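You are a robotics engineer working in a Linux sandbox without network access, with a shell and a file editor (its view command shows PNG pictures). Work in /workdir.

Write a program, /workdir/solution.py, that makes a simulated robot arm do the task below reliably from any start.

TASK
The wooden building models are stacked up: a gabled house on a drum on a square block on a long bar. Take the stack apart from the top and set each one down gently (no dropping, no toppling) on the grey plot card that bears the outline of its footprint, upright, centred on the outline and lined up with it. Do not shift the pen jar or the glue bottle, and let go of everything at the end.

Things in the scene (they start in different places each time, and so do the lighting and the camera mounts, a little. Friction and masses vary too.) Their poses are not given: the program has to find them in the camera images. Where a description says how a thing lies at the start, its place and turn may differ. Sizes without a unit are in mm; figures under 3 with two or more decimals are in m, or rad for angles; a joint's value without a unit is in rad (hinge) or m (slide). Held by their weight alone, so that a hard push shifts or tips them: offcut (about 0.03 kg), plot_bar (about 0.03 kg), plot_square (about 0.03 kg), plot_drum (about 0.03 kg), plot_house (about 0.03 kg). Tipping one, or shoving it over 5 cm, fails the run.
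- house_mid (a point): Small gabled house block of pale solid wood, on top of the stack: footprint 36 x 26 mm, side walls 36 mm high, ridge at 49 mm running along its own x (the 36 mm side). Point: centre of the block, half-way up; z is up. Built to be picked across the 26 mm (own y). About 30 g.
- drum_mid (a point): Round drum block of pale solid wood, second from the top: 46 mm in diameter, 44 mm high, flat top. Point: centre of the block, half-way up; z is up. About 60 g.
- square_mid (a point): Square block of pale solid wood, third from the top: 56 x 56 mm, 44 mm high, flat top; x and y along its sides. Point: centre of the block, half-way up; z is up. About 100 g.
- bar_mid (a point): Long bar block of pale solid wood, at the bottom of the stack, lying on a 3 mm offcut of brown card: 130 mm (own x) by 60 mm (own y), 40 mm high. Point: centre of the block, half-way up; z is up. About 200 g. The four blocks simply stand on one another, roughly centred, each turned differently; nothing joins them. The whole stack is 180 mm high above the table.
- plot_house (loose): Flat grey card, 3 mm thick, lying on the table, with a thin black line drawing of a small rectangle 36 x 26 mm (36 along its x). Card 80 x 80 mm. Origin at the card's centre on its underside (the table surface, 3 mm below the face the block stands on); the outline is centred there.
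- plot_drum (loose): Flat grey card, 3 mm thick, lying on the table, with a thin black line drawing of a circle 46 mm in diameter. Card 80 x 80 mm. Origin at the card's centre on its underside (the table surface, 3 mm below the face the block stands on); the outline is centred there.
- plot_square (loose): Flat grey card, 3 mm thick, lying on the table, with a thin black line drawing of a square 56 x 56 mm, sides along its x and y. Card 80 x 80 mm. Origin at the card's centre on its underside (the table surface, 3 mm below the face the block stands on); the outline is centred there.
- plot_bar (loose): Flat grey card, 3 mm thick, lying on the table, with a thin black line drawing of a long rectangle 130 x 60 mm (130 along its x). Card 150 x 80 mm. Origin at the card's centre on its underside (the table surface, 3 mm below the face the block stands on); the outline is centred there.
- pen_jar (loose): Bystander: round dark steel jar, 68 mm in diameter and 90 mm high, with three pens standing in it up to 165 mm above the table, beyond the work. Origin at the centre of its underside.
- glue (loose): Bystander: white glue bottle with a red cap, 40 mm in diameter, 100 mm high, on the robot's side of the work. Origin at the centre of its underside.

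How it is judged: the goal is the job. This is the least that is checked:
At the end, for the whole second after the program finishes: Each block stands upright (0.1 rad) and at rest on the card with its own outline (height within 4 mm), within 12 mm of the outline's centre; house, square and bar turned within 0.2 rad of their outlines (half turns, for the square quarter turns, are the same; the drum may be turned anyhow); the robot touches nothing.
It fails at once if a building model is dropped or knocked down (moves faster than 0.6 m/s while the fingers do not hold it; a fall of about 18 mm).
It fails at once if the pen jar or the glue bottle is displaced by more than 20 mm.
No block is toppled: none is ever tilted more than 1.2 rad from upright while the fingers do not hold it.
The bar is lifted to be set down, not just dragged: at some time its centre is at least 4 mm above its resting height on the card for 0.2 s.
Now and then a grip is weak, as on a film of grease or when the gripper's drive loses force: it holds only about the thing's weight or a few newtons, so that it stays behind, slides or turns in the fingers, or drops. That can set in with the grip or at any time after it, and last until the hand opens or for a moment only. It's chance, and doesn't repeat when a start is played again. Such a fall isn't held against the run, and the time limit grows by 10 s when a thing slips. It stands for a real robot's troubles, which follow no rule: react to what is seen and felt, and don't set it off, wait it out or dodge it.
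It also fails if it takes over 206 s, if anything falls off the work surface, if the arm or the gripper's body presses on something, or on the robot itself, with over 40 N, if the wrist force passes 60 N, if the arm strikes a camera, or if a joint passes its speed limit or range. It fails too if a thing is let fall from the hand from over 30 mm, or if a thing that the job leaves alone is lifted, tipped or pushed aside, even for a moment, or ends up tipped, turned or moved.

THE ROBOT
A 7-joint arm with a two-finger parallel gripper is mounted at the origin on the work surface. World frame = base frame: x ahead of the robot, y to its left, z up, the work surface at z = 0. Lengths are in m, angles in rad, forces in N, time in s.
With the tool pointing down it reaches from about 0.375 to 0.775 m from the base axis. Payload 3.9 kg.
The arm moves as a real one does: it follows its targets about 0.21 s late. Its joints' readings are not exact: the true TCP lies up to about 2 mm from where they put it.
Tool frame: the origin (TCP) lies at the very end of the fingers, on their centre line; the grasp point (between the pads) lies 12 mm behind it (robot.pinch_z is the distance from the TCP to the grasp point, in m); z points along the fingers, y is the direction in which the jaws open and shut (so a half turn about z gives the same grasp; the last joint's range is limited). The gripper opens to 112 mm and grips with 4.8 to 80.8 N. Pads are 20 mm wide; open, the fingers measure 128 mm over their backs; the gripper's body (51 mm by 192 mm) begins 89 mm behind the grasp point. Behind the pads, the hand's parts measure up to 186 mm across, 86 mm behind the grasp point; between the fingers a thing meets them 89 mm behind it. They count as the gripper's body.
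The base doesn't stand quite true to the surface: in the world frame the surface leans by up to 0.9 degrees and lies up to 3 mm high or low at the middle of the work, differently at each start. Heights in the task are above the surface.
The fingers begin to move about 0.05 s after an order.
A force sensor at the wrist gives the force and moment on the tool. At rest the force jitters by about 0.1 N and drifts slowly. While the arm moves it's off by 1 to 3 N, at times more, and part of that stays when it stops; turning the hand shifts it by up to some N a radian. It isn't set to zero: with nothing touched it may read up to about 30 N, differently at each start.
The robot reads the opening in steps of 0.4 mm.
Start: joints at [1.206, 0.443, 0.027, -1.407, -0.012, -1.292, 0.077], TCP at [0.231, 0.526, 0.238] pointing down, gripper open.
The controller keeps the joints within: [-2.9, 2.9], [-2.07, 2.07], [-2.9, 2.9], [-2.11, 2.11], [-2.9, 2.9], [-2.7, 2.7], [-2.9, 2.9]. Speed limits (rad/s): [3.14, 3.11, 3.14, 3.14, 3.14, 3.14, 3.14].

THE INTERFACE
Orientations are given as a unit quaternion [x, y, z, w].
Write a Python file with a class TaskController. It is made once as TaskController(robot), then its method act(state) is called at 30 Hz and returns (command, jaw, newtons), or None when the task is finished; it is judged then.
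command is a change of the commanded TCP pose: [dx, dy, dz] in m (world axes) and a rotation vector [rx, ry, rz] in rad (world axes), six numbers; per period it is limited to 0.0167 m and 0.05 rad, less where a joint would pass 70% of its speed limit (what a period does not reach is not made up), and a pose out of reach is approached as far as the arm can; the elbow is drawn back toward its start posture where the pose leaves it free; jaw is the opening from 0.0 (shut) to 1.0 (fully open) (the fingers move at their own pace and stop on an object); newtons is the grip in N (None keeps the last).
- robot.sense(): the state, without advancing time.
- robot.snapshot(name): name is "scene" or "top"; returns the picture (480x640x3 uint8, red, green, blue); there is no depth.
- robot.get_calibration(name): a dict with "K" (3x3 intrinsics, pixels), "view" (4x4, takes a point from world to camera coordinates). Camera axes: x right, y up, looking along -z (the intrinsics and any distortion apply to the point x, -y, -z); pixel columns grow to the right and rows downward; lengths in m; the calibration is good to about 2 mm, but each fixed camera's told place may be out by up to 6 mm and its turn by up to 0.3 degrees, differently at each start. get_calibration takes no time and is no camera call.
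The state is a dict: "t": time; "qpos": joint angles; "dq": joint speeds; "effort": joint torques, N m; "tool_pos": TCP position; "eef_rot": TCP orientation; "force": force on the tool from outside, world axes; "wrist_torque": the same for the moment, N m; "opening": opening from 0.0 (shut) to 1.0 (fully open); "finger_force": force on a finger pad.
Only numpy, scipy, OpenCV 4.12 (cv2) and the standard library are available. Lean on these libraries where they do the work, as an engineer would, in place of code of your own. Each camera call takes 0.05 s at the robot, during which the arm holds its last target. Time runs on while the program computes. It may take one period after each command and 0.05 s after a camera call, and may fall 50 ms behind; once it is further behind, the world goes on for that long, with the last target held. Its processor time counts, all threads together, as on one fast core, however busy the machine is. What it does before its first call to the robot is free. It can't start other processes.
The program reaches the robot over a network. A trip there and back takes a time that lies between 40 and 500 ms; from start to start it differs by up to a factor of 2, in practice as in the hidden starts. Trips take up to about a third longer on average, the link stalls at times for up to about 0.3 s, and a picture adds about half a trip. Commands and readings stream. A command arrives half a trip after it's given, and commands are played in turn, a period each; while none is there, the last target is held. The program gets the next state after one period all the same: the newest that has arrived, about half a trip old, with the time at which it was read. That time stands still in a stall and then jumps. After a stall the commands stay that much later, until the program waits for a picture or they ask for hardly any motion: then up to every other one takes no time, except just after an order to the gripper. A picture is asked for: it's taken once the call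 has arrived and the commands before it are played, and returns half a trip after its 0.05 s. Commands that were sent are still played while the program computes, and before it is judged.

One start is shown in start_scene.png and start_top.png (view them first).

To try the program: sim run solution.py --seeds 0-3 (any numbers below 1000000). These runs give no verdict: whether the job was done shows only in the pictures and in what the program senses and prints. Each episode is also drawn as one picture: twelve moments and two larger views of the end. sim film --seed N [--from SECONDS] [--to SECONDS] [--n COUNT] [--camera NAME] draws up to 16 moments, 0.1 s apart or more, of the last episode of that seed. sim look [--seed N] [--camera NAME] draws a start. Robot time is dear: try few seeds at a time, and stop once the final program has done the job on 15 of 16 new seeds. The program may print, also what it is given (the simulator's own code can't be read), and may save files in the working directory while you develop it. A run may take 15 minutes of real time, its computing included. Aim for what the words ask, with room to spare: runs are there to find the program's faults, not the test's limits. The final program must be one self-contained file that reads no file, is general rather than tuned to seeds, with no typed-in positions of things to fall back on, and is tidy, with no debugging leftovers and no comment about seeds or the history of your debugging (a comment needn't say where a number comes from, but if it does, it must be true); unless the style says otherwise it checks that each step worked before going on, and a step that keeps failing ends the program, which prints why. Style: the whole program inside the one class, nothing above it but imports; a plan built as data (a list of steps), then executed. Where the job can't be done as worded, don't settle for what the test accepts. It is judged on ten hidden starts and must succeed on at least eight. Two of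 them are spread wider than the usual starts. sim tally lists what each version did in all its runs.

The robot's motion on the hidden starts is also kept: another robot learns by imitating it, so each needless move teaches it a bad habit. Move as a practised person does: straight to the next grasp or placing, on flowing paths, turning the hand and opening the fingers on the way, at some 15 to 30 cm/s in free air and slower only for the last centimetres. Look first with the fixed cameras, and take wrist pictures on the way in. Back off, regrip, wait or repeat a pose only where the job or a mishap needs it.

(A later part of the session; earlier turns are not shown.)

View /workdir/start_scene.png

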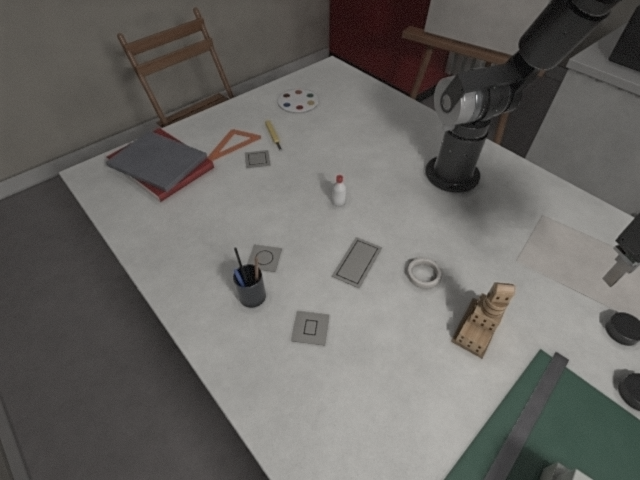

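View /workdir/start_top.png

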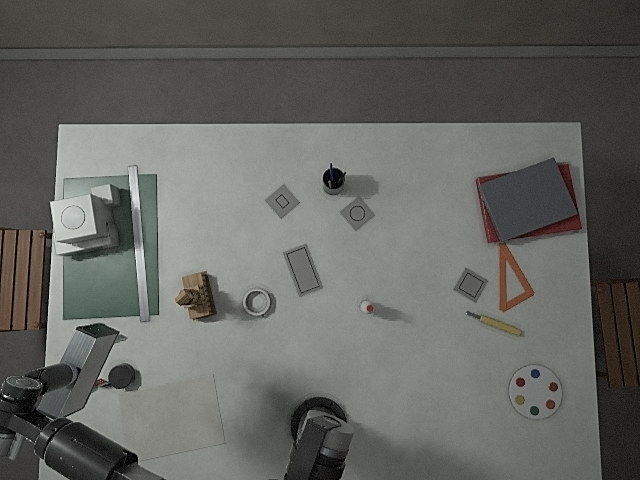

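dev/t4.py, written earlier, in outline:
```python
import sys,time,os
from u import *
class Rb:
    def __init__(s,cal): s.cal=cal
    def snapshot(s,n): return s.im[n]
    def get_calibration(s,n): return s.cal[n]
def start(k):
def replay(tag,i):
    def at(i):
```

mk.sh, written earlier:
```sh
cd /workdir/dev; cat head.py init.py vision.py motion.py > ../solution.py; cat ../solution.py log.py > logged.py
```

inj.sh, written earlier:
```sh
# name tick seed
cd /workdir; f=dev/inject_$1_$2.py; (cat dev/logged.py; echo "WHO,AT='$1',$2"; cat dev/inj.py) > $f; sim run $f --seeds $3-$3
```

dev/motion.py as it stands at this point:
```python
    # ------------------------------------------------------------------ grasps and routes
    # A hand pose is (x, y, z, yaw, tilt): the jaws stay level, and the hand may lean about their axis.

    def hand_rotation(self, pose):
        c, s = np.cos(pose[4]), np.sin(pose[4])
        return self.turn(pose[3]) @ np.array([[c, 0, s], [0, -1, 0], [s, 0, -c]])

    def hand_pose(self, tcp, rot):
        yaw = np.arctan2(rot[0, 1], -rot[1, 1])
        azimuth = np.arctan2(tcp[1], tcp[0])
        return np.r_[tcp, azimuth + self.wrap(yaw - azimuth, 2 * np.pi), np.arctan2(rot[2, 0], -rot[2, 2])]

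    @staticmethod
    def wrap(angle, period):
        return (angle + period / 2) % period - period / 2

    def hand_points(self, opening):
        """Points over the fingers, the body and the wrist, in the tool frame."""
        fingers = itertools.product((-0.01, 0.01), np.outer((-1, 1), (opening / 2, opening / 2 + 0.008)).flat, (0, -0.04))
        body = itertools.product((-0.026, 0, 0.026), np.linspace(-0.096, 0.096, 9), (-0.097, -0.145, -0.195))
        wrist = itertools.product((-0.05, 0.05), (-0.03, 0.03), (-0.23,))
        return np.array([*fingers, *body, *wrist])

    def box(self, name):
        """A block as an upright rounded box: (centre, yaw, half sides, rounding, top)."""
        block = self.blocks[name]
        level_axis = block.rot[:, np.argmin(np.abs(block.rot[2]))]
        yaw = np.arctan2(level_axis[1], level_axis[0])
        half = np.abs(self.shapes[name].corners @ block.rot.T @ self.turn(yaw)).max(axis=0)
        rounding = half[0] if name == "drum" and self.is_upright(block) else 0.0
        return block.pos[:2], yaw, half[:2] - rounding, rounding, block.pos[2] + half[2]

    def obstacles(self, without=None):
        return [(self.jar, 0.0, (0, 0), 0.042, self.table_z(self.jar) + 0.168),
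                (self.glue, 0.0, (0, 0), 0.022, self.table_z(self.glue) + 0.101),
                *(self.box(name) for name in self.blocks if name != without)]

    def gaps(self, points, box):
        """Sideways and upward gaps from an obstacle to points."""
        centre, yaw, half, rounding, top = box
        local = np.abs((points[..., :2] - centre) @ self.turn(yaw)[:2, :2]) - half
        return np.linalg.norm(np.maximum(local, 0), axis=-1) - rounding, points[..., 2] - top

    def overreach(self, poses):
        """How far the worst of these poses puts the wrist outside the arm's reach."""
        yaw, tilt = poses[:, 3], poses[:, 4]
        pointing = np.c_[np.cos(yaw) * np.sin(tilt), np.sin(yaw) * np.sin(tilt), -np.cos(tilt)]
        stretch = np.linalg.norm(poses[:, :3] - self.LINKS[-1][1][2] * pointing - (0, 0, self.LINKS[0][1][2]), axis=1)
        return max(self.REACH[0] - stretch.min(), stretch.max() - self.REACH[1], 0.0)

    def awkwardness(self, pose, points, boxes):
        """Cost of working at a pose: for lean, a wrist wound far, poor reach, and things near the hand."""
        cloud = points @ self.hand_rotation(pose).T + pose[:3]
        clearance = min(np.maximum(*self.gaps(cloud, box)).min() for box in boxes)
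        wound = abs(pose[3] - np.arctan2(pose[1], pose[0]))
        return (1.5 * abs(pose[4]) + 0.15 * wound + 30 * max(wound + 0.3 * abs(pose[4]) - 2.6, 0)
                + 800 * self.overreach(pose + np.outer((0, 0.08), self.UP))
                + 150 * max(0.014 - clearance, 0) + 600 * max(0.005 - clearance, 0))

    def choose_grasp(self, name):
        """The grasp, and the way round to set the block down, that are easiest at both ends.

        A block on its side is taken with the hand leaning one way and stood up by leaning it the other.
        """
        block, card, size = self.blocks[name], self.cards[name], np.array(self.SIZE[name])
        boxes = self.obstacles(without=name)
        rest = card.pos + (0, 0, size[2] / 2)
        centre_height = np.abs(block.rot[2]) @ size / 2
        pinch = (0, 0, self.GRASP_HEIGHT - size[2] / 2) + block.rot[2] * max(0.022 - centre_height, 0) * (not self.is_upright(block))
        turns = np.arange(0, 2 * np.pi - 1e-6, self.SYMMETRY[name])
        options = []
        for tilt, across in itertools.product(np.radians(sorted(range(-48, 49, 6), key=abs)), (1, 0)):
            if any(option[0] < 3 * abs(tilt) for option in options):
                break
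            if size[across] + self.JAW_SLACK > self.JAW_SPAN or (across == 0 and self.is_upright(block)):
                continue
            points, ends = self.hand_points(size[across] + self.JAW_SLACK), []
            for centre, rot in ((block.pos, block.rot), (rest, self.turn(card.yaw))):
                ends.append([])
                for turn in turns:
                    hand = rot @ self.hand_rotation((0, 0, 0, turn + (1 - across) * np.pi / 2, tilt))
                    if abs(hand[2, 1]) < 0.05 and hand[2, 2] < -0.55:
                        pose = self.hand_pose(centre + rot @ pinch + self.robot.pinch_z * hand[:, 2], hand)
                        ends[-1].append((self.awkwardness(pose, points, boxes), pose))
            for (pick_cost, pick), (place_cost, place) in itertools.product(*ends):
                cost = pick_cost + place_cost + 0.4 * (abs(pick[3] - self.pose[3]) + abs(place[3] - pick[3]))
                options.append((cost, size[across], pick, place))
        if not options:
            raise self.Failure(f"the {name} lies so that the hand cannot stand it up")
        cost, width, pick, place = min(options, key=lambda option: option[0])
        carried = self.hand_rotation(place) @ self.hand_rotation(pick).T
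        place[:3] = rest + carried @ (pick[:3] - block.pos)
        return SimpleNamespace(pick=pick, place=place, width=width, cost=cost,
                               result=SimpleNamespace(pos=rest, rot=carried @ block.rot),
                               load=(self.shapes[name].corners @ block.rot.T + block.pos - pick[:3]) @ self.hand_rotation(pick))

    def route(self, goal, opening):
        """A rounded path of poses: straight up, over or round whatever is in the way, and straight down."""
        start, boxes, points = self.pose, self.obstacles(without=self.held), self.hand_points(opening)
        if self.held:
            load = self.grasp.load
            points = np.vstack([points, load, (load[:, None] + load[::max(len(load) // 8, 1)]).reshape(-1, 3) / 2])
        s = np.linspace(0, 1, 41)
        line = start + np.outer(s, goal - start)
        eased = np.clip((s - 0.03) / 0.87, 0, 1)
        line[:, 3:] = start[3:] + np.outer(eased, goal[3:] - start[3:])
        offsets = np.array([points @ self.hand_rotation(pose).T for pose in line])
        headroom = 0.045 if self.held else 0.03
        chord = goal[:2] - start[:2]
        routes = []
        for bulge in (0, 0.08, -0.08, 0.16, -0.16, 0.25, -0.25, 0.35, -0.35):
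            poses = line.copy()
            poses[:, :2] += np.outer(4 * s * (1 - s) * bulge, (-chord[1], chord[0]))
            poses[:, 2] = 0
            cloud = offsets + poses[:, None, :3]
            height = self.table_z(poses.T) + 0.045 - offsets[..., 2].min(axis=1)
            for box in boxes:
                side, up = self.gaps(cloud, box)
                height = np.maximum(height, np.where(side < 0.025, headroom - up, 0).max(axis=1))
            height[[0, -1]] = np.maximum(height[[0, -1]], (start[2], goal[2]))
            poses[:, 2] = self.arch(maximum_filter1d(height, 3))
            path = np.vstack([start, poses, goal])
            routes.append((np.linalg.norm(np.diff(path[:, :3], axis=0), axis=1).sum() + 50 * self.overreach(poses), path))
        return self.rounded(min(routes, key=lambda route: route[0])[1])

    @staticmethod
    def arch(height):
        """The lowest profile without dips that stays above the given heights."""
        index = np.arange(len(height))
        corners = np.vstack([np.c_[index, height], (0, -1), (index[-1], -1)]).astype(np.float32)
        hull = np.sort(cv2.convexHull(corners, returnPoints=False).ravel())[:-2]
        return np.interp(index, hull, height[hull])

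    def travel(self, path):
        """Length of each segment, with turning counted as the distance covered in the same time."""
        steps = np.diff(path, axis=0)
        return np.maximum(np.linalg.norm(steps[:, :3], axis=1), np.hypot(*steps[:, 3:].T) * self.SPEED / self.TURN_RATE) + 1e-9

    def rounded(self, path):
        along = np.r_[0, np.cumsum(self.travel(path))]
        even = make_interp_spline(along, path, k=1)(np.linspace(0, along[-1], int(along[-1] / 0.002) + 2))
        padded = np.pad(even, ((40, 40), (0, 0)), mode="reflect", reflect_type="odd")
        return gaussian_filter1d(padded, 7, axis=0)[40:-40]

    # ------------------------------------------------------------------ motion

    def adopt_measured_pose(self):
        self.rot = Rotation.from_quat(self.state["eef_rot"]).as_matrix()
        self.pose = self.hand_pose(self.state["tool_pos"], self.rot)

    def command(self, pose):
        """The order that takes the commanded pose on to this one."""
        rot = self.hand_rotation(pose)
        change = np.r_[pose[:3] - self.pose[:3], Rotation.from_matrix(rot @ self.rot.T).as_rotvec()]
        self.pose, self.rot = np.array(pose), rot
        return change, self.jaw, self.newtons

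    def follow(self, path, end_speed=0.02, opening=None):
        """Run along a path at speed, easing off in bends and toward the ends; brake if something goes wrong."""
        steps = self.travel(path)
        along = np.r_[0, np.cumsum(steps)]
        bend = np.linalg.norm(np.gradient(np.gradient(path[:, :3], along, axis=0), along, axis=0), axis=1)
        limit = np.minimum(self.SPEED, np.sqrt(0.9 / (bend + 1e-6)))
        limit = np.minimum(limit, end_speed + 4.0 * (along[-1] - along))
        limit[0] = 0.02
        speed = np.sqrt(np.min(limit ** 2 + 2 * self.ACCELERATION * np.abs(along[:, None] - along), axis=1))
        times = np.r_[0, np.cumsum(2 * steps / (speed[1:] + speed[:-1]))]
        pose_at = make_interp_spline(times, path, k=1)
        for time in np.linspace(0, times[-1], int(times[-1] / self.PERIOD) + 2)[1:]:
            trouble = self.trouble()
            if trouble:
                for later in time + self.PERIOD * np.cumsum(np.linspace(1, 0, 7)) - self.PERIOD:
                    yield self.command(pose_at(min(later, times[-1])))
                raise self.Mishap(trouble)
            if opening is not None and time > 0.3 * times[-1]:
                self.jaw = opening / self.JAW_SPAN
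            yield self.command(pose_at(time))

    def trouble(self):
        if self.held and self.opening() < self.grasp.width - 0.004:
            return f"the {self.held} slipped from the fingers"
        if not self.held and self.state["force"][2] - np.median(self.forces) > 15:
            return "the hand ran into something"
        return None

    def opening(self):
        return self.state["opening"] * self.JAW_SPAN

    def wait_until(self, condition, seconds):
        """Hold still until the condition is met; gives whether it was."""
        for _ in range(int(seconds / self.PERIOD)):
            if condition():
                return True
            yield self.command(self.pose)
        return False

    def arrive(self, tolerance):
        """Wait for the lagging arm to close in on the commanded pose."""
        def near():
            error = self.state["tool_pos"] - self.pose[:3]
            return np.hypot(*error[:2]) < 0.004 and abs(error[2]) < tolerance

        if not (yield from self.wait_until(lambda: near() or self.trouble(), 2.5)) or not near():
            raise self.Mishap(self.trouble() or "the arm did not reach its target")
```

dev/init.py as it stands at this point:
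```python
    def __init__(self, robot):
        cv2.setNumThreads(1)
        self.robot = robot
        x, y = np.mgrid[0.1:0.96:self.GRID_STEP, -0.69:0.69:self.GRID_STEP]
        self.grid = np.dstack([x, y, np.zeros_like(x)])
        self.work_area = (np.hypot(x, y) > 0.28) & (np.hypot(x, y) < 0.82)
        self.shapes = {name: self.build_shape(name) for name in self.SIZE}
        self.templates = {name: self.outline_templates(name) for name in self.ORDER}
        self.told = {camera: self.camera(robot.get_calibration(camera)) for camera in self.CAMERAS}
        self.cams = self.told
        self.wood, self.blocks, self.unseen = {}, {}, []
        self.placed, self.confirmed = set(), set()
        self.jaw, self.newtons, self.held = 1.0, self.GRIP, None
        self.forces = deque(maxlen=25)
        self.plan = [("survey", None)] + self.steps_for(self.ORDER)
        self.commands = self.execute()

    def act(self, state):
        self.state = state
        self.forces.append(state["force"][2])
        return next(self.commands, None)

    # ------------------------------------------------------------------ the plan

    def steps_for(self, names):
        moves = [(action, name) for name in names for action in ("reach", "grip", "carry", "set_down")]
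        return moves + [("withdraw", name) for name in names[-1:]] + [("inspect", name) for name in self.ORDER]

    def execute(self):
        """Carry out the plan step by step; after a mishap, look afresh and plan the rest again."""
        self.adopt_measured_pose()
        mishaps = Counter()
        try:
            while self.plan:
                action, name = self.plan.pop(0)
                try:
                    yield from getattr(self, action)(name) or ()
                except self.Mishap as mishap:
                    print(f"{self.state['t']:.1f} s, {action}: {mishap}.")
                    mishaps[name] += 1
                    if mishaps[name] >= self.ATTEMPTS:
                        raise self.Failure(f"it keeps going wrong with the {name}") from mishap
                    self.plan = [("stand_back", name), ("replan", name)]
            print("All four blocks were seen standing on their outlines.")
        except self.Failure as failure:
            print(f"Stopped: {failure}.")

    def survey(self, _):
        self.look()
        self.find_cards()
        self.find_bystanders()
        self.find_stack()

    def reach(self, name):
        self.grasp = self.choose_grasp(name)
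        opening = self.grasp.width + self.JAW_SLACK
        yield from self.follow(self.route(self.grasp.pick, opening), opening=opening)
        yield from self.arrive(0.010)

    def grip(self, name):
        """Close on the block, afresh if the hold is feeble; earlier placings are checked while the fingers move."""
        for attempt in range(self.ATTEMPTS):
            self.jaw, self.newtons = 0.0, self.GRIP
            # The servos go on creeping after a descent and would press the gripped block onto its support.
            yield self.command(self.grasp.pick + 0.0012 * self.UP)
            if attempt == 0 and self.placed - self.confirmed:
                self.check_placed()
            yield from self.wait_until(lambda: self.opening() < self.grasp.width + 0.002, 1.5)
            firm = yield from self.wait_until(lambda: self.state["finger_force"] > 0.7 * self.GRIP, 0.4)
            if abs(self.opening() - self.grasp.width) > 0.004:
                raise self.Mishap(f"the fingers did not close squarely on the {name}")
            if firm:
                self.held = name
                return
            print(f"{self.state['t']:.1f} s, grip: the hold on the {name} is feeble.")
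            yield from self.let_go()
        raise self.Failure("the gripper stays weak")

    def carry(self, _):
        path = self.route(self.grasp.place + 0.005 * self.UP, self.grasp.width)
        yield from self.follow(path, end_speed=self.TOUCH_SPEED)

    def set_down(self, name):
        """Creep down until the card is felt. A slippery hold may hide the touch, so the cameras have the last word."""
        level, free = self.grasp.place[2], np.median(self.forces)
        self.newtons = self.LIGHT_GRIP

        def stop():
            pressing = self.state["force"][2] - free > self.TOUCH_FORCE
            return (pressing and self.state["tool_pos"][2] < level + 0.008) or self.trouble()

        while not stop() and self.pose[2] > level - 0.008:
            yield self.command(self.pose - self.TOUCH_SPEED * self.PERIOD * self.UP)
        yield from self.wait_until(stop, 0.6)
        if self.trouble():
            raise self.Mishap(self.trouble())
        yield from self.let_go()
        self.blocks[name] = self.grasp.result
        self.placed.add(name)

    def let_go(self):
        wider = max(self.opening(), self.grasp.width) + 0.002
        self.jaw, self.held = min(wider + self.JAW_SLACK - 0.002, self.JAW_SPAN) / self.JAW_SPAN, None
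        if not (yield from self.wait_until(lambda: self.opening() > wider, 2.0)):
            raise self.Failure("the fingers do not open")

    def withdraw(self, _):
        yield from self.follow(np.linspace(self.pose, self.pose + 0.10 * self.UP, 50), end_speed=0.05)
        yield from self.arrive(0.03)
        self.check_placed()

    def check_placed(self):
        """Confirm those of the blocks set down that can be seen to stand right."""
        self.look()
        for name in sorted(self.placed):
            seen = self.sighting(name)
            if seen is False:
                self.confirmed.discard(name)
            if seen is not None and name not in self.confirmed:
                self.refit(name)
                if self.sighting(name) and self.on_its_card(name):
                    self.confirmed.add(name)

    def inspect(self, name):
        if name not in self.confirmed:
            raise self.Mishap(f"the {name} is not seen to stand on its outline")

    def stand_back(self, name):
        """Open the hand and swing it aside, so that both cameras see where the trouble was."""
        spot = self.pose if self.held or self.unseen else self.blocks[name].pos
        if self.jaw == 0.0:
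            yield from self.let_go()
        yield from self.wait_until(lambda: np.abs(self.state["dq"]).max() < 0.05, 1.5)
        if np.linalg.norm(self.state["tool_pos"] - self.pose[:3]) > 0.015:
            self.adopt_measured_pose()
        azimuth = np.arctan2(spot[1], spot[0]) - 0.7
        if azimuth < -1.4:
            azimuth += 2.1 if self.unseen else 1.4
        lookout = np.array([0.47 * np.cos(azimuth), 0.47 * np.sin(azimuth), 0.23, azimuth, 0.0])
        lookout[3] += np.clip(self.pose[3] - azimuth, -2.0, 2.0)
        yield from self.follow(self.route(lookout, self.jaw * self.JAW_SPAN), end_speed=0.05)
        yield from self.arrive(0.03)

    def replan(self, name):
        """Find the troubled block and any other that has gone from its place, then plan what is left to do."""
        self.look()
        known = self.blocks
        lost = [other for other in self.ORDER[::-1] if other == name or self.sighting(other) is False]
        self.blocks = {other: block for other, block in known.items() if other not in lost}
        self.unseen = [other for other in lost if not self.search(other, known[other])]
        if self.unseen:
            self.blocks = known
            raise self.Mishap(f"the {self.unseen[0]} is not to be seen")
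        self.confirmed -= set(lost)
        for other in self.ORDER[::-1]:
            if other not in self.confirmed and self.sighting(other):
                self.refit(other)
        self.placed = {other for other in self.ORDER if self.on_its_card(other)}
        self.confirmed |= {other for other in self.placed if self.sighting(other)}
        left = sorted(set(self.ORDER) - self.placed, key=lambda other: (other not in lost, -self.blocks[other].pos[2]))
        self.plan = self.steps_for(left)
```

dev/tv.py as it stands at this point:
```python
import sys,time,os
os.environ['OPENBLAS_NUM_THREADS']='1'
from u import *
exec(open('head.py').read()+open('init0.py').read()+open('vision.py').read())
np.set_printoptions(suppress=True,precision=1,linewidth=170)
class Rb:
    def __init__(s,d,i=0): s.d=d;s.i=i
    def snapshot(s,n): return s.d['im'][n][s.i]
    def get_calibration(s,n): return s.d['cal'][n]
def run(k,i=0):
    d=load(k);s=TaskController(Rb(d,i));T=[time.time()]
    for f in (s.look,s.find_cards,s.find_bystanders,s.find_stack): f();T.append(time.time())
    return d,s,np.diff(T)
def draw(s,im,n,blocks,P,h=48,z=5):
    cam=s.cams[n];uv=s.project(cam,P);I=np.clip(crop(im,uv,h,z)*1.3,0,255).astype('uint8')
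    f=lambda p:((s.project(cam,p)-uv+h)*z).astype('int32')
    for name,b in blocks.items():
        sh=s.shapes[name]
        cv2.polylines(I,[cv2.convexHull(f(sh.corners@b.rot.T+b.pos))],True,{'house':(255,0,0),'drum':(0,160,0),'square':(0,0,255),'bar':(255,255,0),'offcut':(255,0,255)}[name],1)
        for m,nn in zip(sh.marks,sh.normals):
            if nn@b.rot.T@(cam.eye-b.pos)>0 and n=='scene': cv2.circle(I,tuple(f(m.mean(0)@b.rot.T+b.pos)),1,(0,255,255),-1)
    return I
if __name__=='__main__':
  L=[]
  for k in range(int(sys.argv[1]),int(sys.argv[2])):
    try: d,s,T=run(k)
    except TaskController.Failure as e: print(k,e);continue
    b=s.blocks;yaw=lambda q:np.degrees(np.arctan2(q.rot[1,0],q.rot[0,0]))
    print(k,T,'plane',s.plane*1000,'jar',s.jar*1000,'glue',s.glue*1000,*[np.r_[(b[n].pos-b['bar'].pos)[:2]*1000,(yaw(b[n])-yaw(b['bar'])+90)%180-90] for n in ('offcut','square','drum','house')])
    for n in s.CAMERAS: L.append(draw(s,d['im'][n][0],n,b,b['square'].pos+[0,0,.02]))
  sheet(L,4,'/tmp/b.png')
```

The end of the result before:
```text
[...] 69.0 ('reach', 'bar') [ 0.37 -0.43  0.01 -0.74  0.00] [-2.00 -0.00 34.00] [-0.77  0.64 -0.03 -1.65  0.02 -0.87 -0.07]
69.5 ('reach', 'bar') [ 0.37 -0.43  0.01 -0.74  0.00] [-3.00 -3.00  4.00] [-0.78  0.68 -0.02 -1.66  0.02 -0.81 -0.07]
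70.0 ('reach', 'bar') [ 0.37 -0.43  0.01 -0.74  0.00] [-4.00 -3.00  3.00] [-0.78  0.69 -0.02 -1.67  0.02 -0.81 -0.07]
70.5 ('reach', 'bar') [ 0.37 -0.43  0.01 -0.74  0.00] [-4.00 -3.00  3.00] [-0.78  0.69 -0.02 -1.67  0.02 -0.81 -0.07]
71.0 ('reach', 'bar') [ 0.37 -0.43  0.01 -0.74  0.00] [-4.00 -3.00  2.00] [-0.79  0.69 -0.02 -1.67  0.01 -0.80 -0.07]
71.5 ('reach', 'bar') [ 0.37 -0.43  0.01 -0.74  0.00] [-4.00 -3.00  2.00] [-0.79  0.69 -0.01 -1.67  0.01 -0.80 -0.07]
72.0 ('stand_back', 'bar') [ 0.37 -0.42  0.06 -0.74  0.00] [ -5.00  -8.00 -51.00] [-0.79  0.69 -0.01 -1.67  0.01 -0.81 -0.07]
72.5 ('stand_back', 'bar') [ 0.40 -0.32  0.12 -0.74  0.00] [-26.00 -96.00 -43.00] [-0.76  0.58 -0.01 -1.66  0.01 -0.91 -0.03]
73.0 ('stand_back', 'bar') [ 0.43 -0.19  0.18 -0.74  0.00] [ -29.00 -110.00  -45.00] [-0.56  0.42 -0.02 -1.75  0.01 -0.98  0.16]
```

```bash
cd /workdir/dev; python3 - <<'E'
t=open('motion.py').read()
t=t.replace('''        return np.maximum(np.linalg.norm(steps[:, :3], axis=1), np.hypot(*steps[:, 3:].T) * self.SPEED / self.TURN_RATE) + 1e-9''',
'''        turning = np.hypot(steps[:, 3], 3 * steps[:, 4]) * self.SPEED / self.TURN_RATE
        return np.maximum(np.linalg.norm(steps[:, :3], axis=1), turning) + 1e-9''')
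t=t.replace("with turning counted as the distance covered in the same time.","with turning, and the slower leaning, counted as the distance covered meanwhile.")
t=t.replace('''        wound = abs(pose[3] - np.arctan2(pose[1], pose[0]))
        return (1.5 * abs(pose[4]) + 0.15 * wound + 30 * max(wound + 0.3 * abs(pose[4]) - 2.6, 0)
''','''        wound = abs(pose[3] - np.arctan2(pose[1], pose[0]))
        outward_lean = pose[4] * np.cos(wound)
        return (1.5 * abs(pose[4]) + 5 * max(outward_lean - 0.6, 0)
                + 0.15 * wound + 30 * max(wound + 0.3 * abs(pose[4]) - 2.6, 0)
''').replace("for lean, a wrist wound far, poor reach, and things near the hand.","for lean, a wrist pulled straight or wound far, poor reach, and things close by.")
a=t.index("    def arrive")
t=t[:a]+'''    def resynchronise(self):
        """The arm does not make up for steps it had to cut short: once it is still, take over where it really is."""
        yield from self.wait_until(lambda: self.lag() < 0.0025, 0.8)
        if self.lag() >= 0.0025:
            self.adopt_measured_pose()

    def lag(self):
        return np.linalg.norm(self.state["tool_pos"] - self.pose[:3])

    def arrive(self, tolerance):
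        """Wait for the lagging arm to close in on the commanded pose, and make up any shortfall."""
        goal = self.pose

        def near():
            error = self.state["tool_pos"] - goal[:3]
            return np.hypot(*error[:2]) < 0.003 and abs(error[2]) < tolerance

        for _ in range(3):
            yield from self.wait_until(lambda: near() or self.trouble(), 1.5)
            if self.trouble():
                raise self.Mishap(self.trouble())
            if near():
                return
            self.adopt_measured_pose()
            yield from self.follow(np.linspace(self.pose, goal, 20))
        raise self.Mishap("the arm does not reach its target")
'''
open('motion.py','w').write(t)
t=open('init.py').read()
t=t.replace('''        yield from self.wait_until(lambda: np.abs(self.state["dq"]).max() < 0.05, 1.5)
        if np.linalg.norm(self.state["tool_pos"] - self.pose[:3]) > 0.015:
            self.adopt_measured_pose()
''','''        yield from self.wait_until(lambda: np.abs(self.state["dq"]).max() < 0.05, 1.5)
        yield from self.resynchronise()
''').replace('''                self.held = name
                return''','''                self.held = name
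                yield from self.resynchronise()
                return''')
t=t.replace('''            yield self.command(self.grasp.pick + 0.0012 * self.UP)''','''            yield self.command(self.grasp.pick + 0.0012 * self.UP)''')
open('init.py','w').write(t)
E
sh mk.sh; mv ../logs/* ../old/; (sh inj.sh house 45 2 > /tmp/o1 & sh inj.sh drum 40 4 > /tmp/o2 & sh inj.sh square 50 13 >/tmp/o3 & sh inj.sh bar 40 14 > /tmp/o4; wait); cat /tmp/o[1-4]
```

```text
seed 2: ran (56.15 s, 1.64 s of it while the program computed)
  peaks (forces smoothed over 0.04 s; joint_speed as a share of its limit): {'wrist_N': 12.06, 'joint_speed': 0.31}
  printed:
    8.9 s, carry: the house slipped from the fingers.
      found True house [ 543. -193.   15.] z axis [ 0.82 -0.57  0.  ] x [ 0. -0. -1.]
    house cost 4.0 [ 0.54 -0.19  0.01 -0.6  -0.73] [0.54 0.01 0.02 2.26 0.84]
      seen house [0.2 0.2] 0.01 True touch 1 1.5
      seen drum [ 1.7 -1.7] -0.00 True touch 1 0.2
      seen square [0.1 0. ] -0.00 True touch 1 -1.0
      seen bar [ 3.7 -2.2] 0.00 True touch 1 -1.8
    All four blocks were seen standing on their outlines.
    log 219194_2058
seed 2 drawn, picture: /workdir/pics/film_84_2.png
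1 run
seed 4: ran (45.57 s, 1.23 s of it while the program computed)
  peaks (forces smoothed over 0.04 s; joint_speed as a share of its limit): {'wrist_N': 11.61, 'joint_speed': 0.21}
  printed:
      seen house [0. 0.] -0.01 True touch 1 -3.1
    18.7 s, carry: the drum slipped from the fingers.
      found True drum [518. -32.  24.] z axis [0. 0. 1.] x [1.   0.03 0.  ]
      seen drum [-0.7 -0. ] -0.00 True touch 1 2.7
      seen square [ 0.  -0.1] -0.01 True touch 1 -0.2
      seen bar [1.8 0.7] -0.00 True touch 1 -2.6
    All four blocks were seen standing on their outlines.
    log 219195_2049
seed 4 drawn, picture: /workdir/pics/film_81_4.png
1 run
seed 13: ran (53.55 s, 1.77 s of it while the program computed)
  peaks (forces smoothed over 0.04 s; joint_speed as a share of its limit): {'wrist_N': 12.45, 'joint_speed': 0.41}
  printed:
      seen house [ 0. -0.] -0.00 True touch 1 -2.7
      seen drum [ 0.3 -0.9] 0.00 True touch 1 -2.3
    28.2 s, carry: the square slipped from the fingers.
      found True square [644. 162.  23.] z axis [0. 0. 1.] x [0.7  0.72 0.  ]
      seen square [0.6 0.3] -0.00 True touch 1 2.6
      seen bar [-0.2  0.3] 0.01 True touch 1 -1.3
    All four blocks were seen standing on their outlines.
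    log 219194_2054
seed 13 drawn, picture: /workdir/pics/film_82_13.png
1 run
seed 14: ran (41.67 s, 1.83 s of it while the program computed)
  peaks (forces smoothed over 0.04 s; joint_speed as a share of its limit): {'wrist_N': 10.97, 'joint_speed': 0.37}
  printed:
      seen house [ 0.7 -1.1] -0.08 True touch 1 -1.4
      seen drum [-0.2  0.3] 0.00 True touch 1 1.8
      seen square [-0.8  0.3] -0.01 True touch 1 0.9
    27.4 s, carry: the bar slipped from the fingers.
      found True bar [468.  95.  18.] z axis [0. 0. 1.] x [0.87 0.49 0.  ]
      seen bar [-0.6  0.3] 0.02 True touch 1 2.4
    All four blocks were seen standing on their outlines.
    log 219194_2052
seed 14 drawn, picture: /workdir/pics/film_83_14.png
1 run
```

View /workdir/pics/film_84_2.png

```bash
cd /workdir/dev; cat > t13.py <<'E'
import os;os.environ['OPENBLAS_NUM_THREADS']='1'
from t4 import *
from multiprocessing import Pool
def one(f):
    D,s=replay(f.split('_')[1][:-4],0);i=len(D['pics'])//2-1
    p=D['pics'][2*i];s.robot.im={'top':p[2],'scene':D['pics'][2*i+1][2]};s.state,s.pose,s.jaw=p[3:6];s.rot=s.hand_rotation(s.pose);s.look();s.blocks=dict(p[6]);o=[]
    for n in ('drum','square','bar'):
        b=s.blocks[n];w=s.windows_on({n:b},9)
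        c=[s.fit_blocks(w,{**s.blocks,n:SimpleNamespace(pos=b.pos,rot=b.rot@F)},[n],10)[0] for F in (np.eye(3),np.diag([1,-1,-1]))];o.append(c[1]-c[0])
    return f[-10:],np.array(o)
for r in Pool(4).map(one,sorted(glob.glob('../old/218[56]*')+glob.glob('../old/2169*')+glob.glob('../logs/*'))): print(*r)
E
python3 t13.py; (sh inj.sh drum 27 5 > /tmp/o1 & sh inj.sh house 19 9 > /tmp/o2 & sh inj.sh drum 21 12 >/tmp/o3 & sh inj.sh square 28 15 > /tmp/o4; wait); cat /tmp/o[1-4]
```

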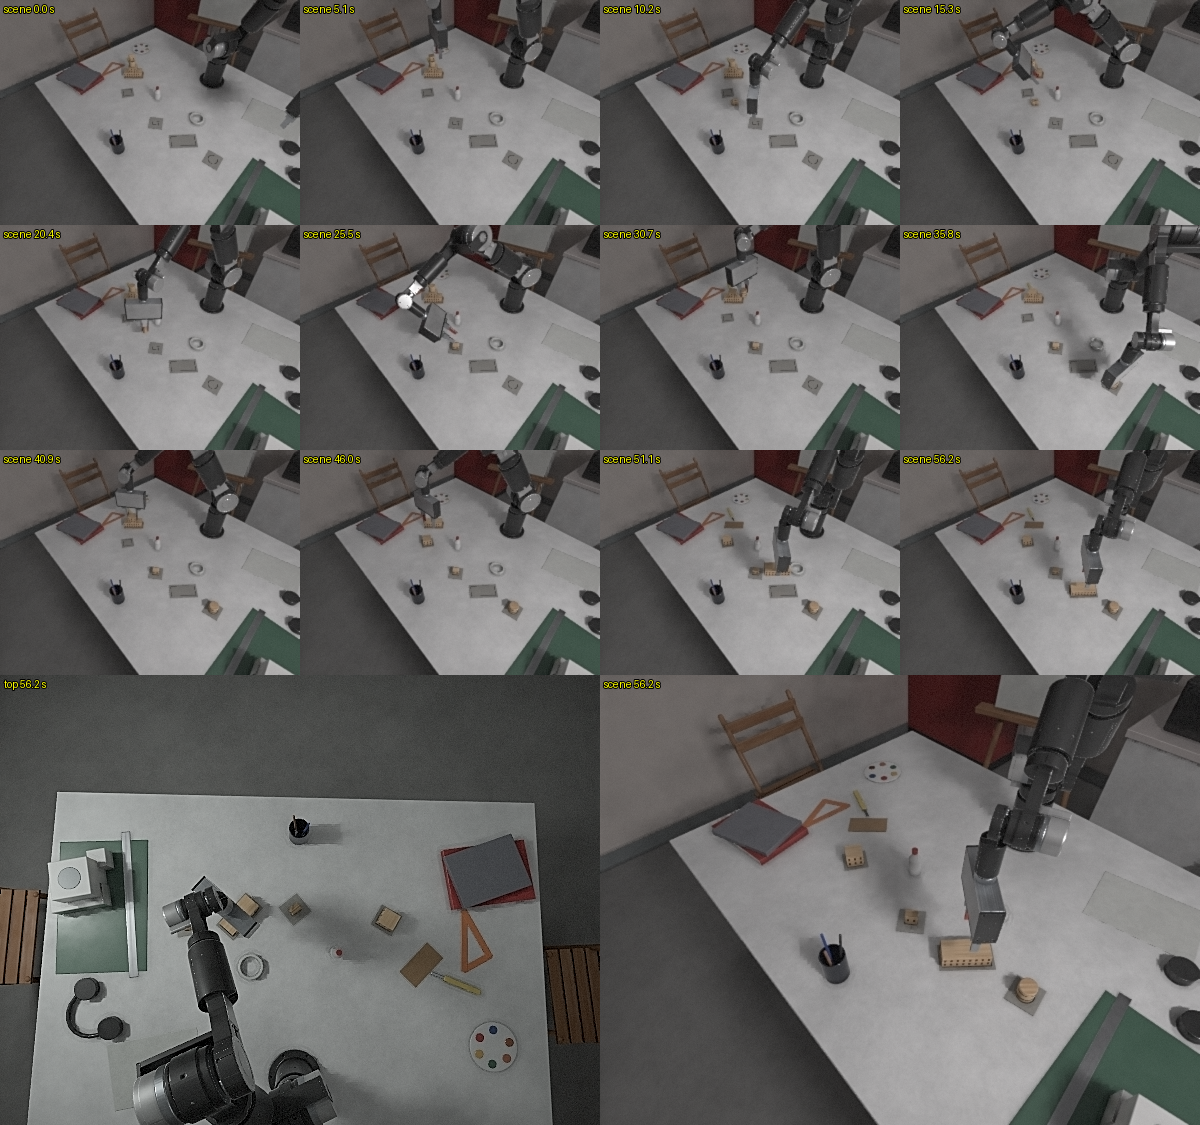

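```text
4_2052.pkl [-0.2  0.9  0. ]
4_2054.pkl [0.3 0.4 0. ]
4_2058.pkl [0.5 0.5 0. ]
5_2049.pkl [0.2 0.7 0. ]
_11277.pkl [-1.  -0.3  0. ]
_11633.pkl [0.1 0.  0. ]
_11907.pkl [-0.2 -0.   0. ]
_12456.pkl [-0.2  0.4  0. ]
_22681.pkl [0.3 0.4 0. ]
_22682.pkl [-0.1  0.2  0. ]
_22683.pkl [0.  0.2 0. ]
_22685.pkl [-0.7 -1.   0. ]
_24317.pkl [0.2 1.7 0. ]
_24632.pkl [-0.1  0.3  0. ]
_24635.pkl [0.2 0.3 0. ]
_24892.pkl [0.3 1.4 0. ]
seed 5: stopped at 31.83 s: the arm or the gripper's body pressed on something with over 40 N (31.83 s, 1.43 s of it while the program computed)
  peaks (forces smoothed over 0.04 s; joint_speed as a share of its limit): {'wrist_N': 47.82, 'joint_speed': 0.64}
  printed:
      seen house [0.5 0.5] 0.03 True touch 1 2.7
    15.6 s, carry: the drum slipped from the fingers.
      found True drum [554. 368.  27.] z axis [0.79 0.62 0.  ] x [ 0.  0. -1.]
    drum cost 70.4 [ 0.55  0.37  0.02  0.67 -0.73] [0.5  0.17 0.02 1.56 0.84]
    29.7 s, reach: the arm does not reach its target.
seed 5 drawn, picture: /workdir/pics/film_85_5.png
1 run
seed 9: ran (61.07 s, 2.15 s of it while the program computed)
  peaks (forces smoothed over 0.04 s; joint_speed as a share of its limit): {'wrist_N': 31.05, 'joint_speed': 0.69}
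  printed:
    6.9 s, carry: the house slipped from the fingers.
      found True house [560. 303.  17.] z axis [0.98 0.19 0.  ] x [ 0.  0. -1.]
    house cost 81.9 [ 0.55  0.3   0.01  0.19 -0.94] [0.45 0.44 0.02 0.67 0.63]
    17.6 s, reach: the hand ran into something.
      found True house [554. 336.  17.] z axis [ 0.74 -0.68  0.  ] x [ 0. -0. -1.]
    house cost 11.5 [0.55 0.34 0.01 2.4  0.94] [ 0.44  0.44  0.02  0.67 -0.63]
      seen house [ 0.4 -1.4] 0.03 True touch 1 -4.7
      seen drum [-0. -0.] 0.00 True touch 1 0.7
      seen square [-1.1 -0.6] -0.03 True touch 1 0.8
      seen bar [ 0.1 -1.3] 0.01 True touch 1 2.2
    All four blocks were seen standing on their outlines.
    log 219352_6366
seed 9 drawn, picture: /workdir/pics/film_86_9.png
1 run
seed 12: ran (47.73 s, 1.3 s of it while the program computed)
  peaks (forces smoothed over 0.04 s; joint_speed as a share of its limit): {'wrist_N': 15.25, 'joint_speed': 0.37}
  printed:
      seen house [ 0.5 -1.5] 0.00 True touch 0 -7.2
    15.9 s, carry: the drum slipped from the fingers.
      found True drum [626. -99.  26.] z axis [-0.83 -0.55  0.  ] x [-0. -0. -1.]
    drum cost 3.2 [ 0.63 -0.1   0.02  0.59  0.73] [ 0.52 -0.33  0.02  0.45 -0.84]
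      seen drum [-1.  -1.7] -0.00 True touch 1 5.3
      seen square [-2.6 -2.4] -0.04 True touch 1 1.5
      seen bar [-0.   0.1] 0.00 True touch 1 1.2
    All four blocks were seen standing on their outlines.
    log 219352_6368
seed 12 drawn, picture: /workdir/pics/film_87_12.png
1 run
seed 15: ran (43.66 s, 1.22 s of it while the program computed)
  peaks (forces smoothed over 0.04 s; joint_speed as a share of its limit): {'wrist_N': 13.01, 'joint_speed': 0.49}
  printed:
      seen house [-0.9 -0.6] 0.00 True touch 1 2.6
      seen drum [ 1.5 -0.6] 0.00 True touch 1 1.4
    22.4 s, carry: the square slipped from the fingers.
      found True square [591. -16.  19.] z axis [0. 0. 1.] x [0.53 0.85 0.  ]
      seen square [ 1.2 -0.3] 0.02 True touch 1 3.1
      seen bar [ 1.1 -0.7] 0.02 True touch 1 -0.6
    All four blocks were seen standing on their outlines.
    log 219352_6373
seed 15 drawn, picture: /workdir/pics/film_88_15.png
1 run
```

```bash
cd /workdir/dev; python3 - <<'E'
t=open('motion.py').read()
a=t.index("    def overreach");b=t.index("    def awkwardness")
t=t[:a]+'''    def stretch(self, poses):
        """Shoulder-to-wrist distance at each of these poses."""
        yaw, tilt = poses[:, 3], poses[:, 4]
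        pointing = np.c_[np.cos(yaw) * np.sin(tilt), np.sin(yaw) * np.sin(tilt), -np.cos(tilt)]
        shoulder_height, hand_length = self.LINKS[0][1][2], self.LINKS[-1][1][2]
        return np.linalg.norm(poses[:, :3] - hand_length * pointing - (0, 0, shoulder_height), axis=1)

    def overreach(self, poses):
        stretch = self.stretch(poses)
        return max(self.REACH[0] - stretch.min(), stretch.max() - self.REACH[1], 0.0)

'''+t[b:]
a=t.index("    def choose_grasp");b=t.index("    def route")
t=t[:a]+'''    def best_grasp(self, name, block, goal_rot):
        """The grasp that is easiest at both ends for bringing a block to its card, turned as goal_rot."""
        size, boxes = np.array(self.SIZE[name]), self.obstacles(without=name)
        rest = self.cards[name].pos + (0, 0, np.abs(goal_rot[2]) @ size / 2)
        upright = self.is_upright(block)
        pinch = np.array([0, 0, self.GRASP_HEIGHT - size[2] / 2])
        if not upright:
            pinch += block.rot[2] * max(0.022 - np.abs(block.rot[2]) @ size / 2, 0)

        def stances(centre, rot, across, lean):
            points = self.hand_points(size[across] + self.JAW_SLACK)
            for turn in np.arange(0, 2 * np.pi - 1e-6, self.SYMMETRY[name]):
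                hand = rot @ self.hand_rotation((0, 0, 0, turn + (1 - across) * np.pi / 2, lean))
                if abs(hand[2, 1]) < 0.05 and hand[2, 2] < -0.55:
                    pose = self.hand_pose(centre + rot @ pinch + self.robot.pinch_z * hand[:, 2], hand)
                    yield self.awkwardness(pose, points, boxes), pose

        best = SimpleNamespace(cost=np.inf)
        axes = (1, 0) if name == "house" and not upright else (1,)
        for lean, across in itertools.product(np.radians(sorted(range(-132, 133, 6), key=abs)), axes):
            if upright and best.cost < 3 * abs(lean):
                break
            picks = list(stances(block.pos, block.rot, across, lean))
            places = list(stances(rest, goal_rot, across, lean)) if picks else []
            for (pick_cost, pick), (place_cost, place) in itertools.product(picks, places):
                cost = pick_cost + place_cost + 0.4 * (abs(pick[3] - self.pose[3]) + abs(place[3] - pick[3]))
                if cost < best.cost:
                    cost += 200 * max(self.stretch(np.linspace(pick, place, 9)).max() - self.REACH[1], 0)
                if cost < best.cost:
                    hand = self.hand_rotation(pick)
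                    carried = self.hand_rotation(place) @ hand.T
                    best = SimpleNamespace(
                        cost=cost, width=size[across], pick=pick, place=np.r_[rest + carried @ (pick[:3] - block.pos), place[3:]],
                        result=SimpleNamespace(pos=rest, rot=carried @ block.rot),
                        load=(self.shapes[name].corners @ block.rot.T + block.pos - pick[:3]) @ hand)
        return best

    def choose_grasp(self, name):
        """A fallen block is taken with the hand leaning one way and stood up by leaning it the other.

        If it lies the wrong way round for that, it is first laid on its card the right way round.
        """
        block, standing = self.blocks[name], self.turn(self.cards[name].yaw)
        grasp = self.best_grasp(name, block, standing)
        if grasp.cost > 8 and not self.is_upright(block):
            for spin in np.arange(6) * np.pi / 3:
                first = self.best_grasp(name, block, self.turn(spin) @ block.rot)
                if first.cost < grasp.cost:
                    first.cost += self.best_grasp(name, first.result, standing).cost
                    grasp = min(grasp, first, key=lambda option: option.cost)
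        if grasp.cost > 20:
            raise self.Failure(f"the hand has no safe way to bring the {name} upright to its card")
        return grasp

'''+t[b:]
t=t.replace('''        return self.rounded(min(routes, key=lambda route: route[0])[1])''','''        path = min(routes, key=lambda route: route[0])[1]
        if self.stretch(path).max() > self.REACH[1] + 0.03:
            raise self.Failure("the way on would pull the arm straight")
        return self.rounded(path)''')
open('motion.py','w').write(t)
t=open('init.py').read()
t=t.replace('''        self.placed.add(name)
''','''        if self.is_upright(self.blocks[name]):
            self.placed.add(name)
        else:
            self.plan[:0] = [(action, name) for action in self.TRANSFER]
''').replace('for action in ("reach", "grip", "carry", "set_down")]','for action in self.TRANSFER]')
open('init.py','w').write(t)
t=open('head.py').read()
t=t.replace('''    SIZE = {''','''    TRANSFER = ("reach", "grip", "carry", "set_down")
    SIZE = {''')
open('head.py','w').write(t)
E
sh mk.sh; cat > t14.py <<'E'
import os;os.environ['OPENBLAS_NUM_THREADS']='1'
from t4 import *
from multiprocessing import Pool
def one(k):
    d,s=start(k);s.find_cards();s.find_bystanders();s.find_stack();rng=np.random.default_rng(k);B=dict(s.blocks);o=[]
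    for i in range(4):
        n=s.ORDER[rng.integers(3)];s.blocks={m:B[m] for m in B if m=='offcut' or s.ORDER.index(m)>=s.ORDER.index(n)}
        xy=B['bar'].pos[:2]+(s.cards[n].pos-B['bar'].pos)[:2]*rng.uniform(.4,1)+rng.normal(0,.03,2)
        rot=s.turn(rng.uniform(0,6.3))@Rotation.from_rotvec([(0,np.pi/2,0),(np.pi/2,0,0)][rng.integers(2)*(n=='house')]).as_matrix()
        s.blocks[n]=SimpleNamespace(pos=np.r_[xy,s.table_z(xy)+abs(rot[2])@s.SIZE[n]/2],rot=rot);az=np.arctan2(xy[1],xy[0])-.7;s.pose=np.array([.47*np.cos(az),.47*np.sin(az),.23,az,0]);r='%s r%.2f'%(n[0],np.hypot(*xy))
        try:
            for j in range(4):
                t=time.time();g=s.grasp=s.choose_grasp(n);r+=' c%.0f(%.1fs)'%(g.cost,time.time()-t)
                for goal,held in((g.pick,None),(g.place,n)):
                    s.held=held;p=s.route(goal,g.width+.028);s.pose=goal
                    if s.overreach(p)>.005: r+=' OR%.0f(%.2f)'%(s.overreach(p)*1000,s.stretch(p).max())
                s.held=None;s.blocks[n]=g.result
                if s.is_upright(g.result):break
        except TaskController.Failure as e: r+=' FAIL '+str(e)[:12];s.held=None
        o.append(r)
    return o
for r in Pool(4).map(one,range(20)): print(' | '.join(r))
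E
python3 t14.py; python3 t10.py | awk '{s=0; for(i=1;i<=NF;i++){ if($i~/^[0-9]+\/[0-9]+$/){split($i,a,"/"); if(a[1]<12||a[2]>0)s=1} if($i=="FAIL")s=1} if(s)print}'
```

```text
s r0.54 c9(0.9s) | d r0.56 c3(0.2s) | h r0.52 c4(0.9s) c3(0.1s) | s r0.45 c4(0.9s) c3(0.1s)
d r0.58 c4(2.6s) c3(0.2s) | s r0.52 c4(0.1s) | s r0.44 c4(0.1s) | h r0.49 c3(0.1s)
s r0.62 c7(0.1s) | s r0.59 c3(0.1s) | h r0.51 c5(1.0s) c3(0.1s) OR23(0.72) | h r0.53 c5(0.1s)
s r0.67 c4(0.1s) | h r0.43 c5(0.9s) c5(0.1s) OR60(0.66) | d r0.51 c3(0.2s) | s r0.64 c3(0.1s)
s r0.65 c6(0.1s) | h r0.71 c4(0.1s) | d r0.68 c5(2.4s) c3(0.3s) | s r0.67 c5(0.1s)
s r0.49 c3(0.1s) | h r0.47 c4(0.1s) | h r0.48 c4(1.0s) c3(0.1s) | s r0.48 c3(0.1s)
d r0.46 c4(2.4s) c3(0.3s) | s r0.65 c3(0.1s) | s r0.61 c3(0.1s) | h r0.48 c4(0.1s)
s r0.58 c3(0.1s) | h r0.42 c4(0.1s) | s r0.53 c4(0.9s) c3(0.1s) | d r0.62 c3(0.3s)
s r0.58 c3(0.1s) | h r0.45 c8(1.0s) c4(0.1s) OR12(0.63) | s r0.58 c3(0.1s) | s r0.57 c4(0.9s) c3(0.1s)
d r0.49 c7(0.3s) | s r0.64 c4(0.1s) | s r0.60 c9(0.9s) c3(0.1s) | d r0.57 c8(2.3s)
s r0.54 c4(0.9s) c3(0.1s) | h r0.50 c4(0.1s) | h r0.51 c4(0.1s) | h r0.50 c4(0.1s)
h r0.62 c4(0.1s) | d r0.56 c3(0.2s) | s r0.59 c4(0.1s) | d r0.59 c3(0.2s)
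d r0.64 c3(0.2s) | d r0.52 c3(0.2s) | s r0.34 FAIL the hand has | h r0.59 c5(0.1s)
s r0.71 c5(1.0s) c3(0.1s) | s r0.63 c4(1.0s) c3(0.1s) | s r0.67 c3(0.1s) | s r0.58 c3(0.1s)
h r0.62 c4(1.1s) c3(0.1s) | h r0.64 c3(0.1s) | s r0.50 c4(0.9s) c3(0.1s) OR19(0.62) | s r0.52 c10(1.0s) c3(0.1s)
s r0.50 c5(0.9s) c3(0.1s) | s r0.56 c4(0.1s) | h r0.57 c6(0.1s) OR11(0.83) | s r0.58 c4(0.9s) c4(0.1s)
d r0.55 c4(2.8s) c3(0.3s) | d r0.55 c3(0.2s) | h r0.64 c4(1.1s) c3(0.1s) | d r0.53 c3(0.2s)
s r0.59 c3(0.1s) | d r0.61 c6(0.3s) | d r0.67 c4(2.7s) c3(0.2s) | d r0.69 c6(0.2s)
s r0.66 c5(0.9s) c3(0.1s) | s r0.62 c5(0.1s) | s r0.65 c5(0.8s) c3(0.1s) | d r0.40 c3(0.2s)
d r0.54 c3(0.3s) | h r0.59 c4(1.3s) c3(0.1s) | h r0.54 c3(1.0s) c3(0.1s) | s r0.47 c4(0.1s)
53 r 0.60 off 5 | h c1.2 t0 99/0 13/0 | d c0.1 t0 13/0 69/0 | s c0.2 t0 70/0 70/0 | b c4.6 t30 78/0 3/0
```

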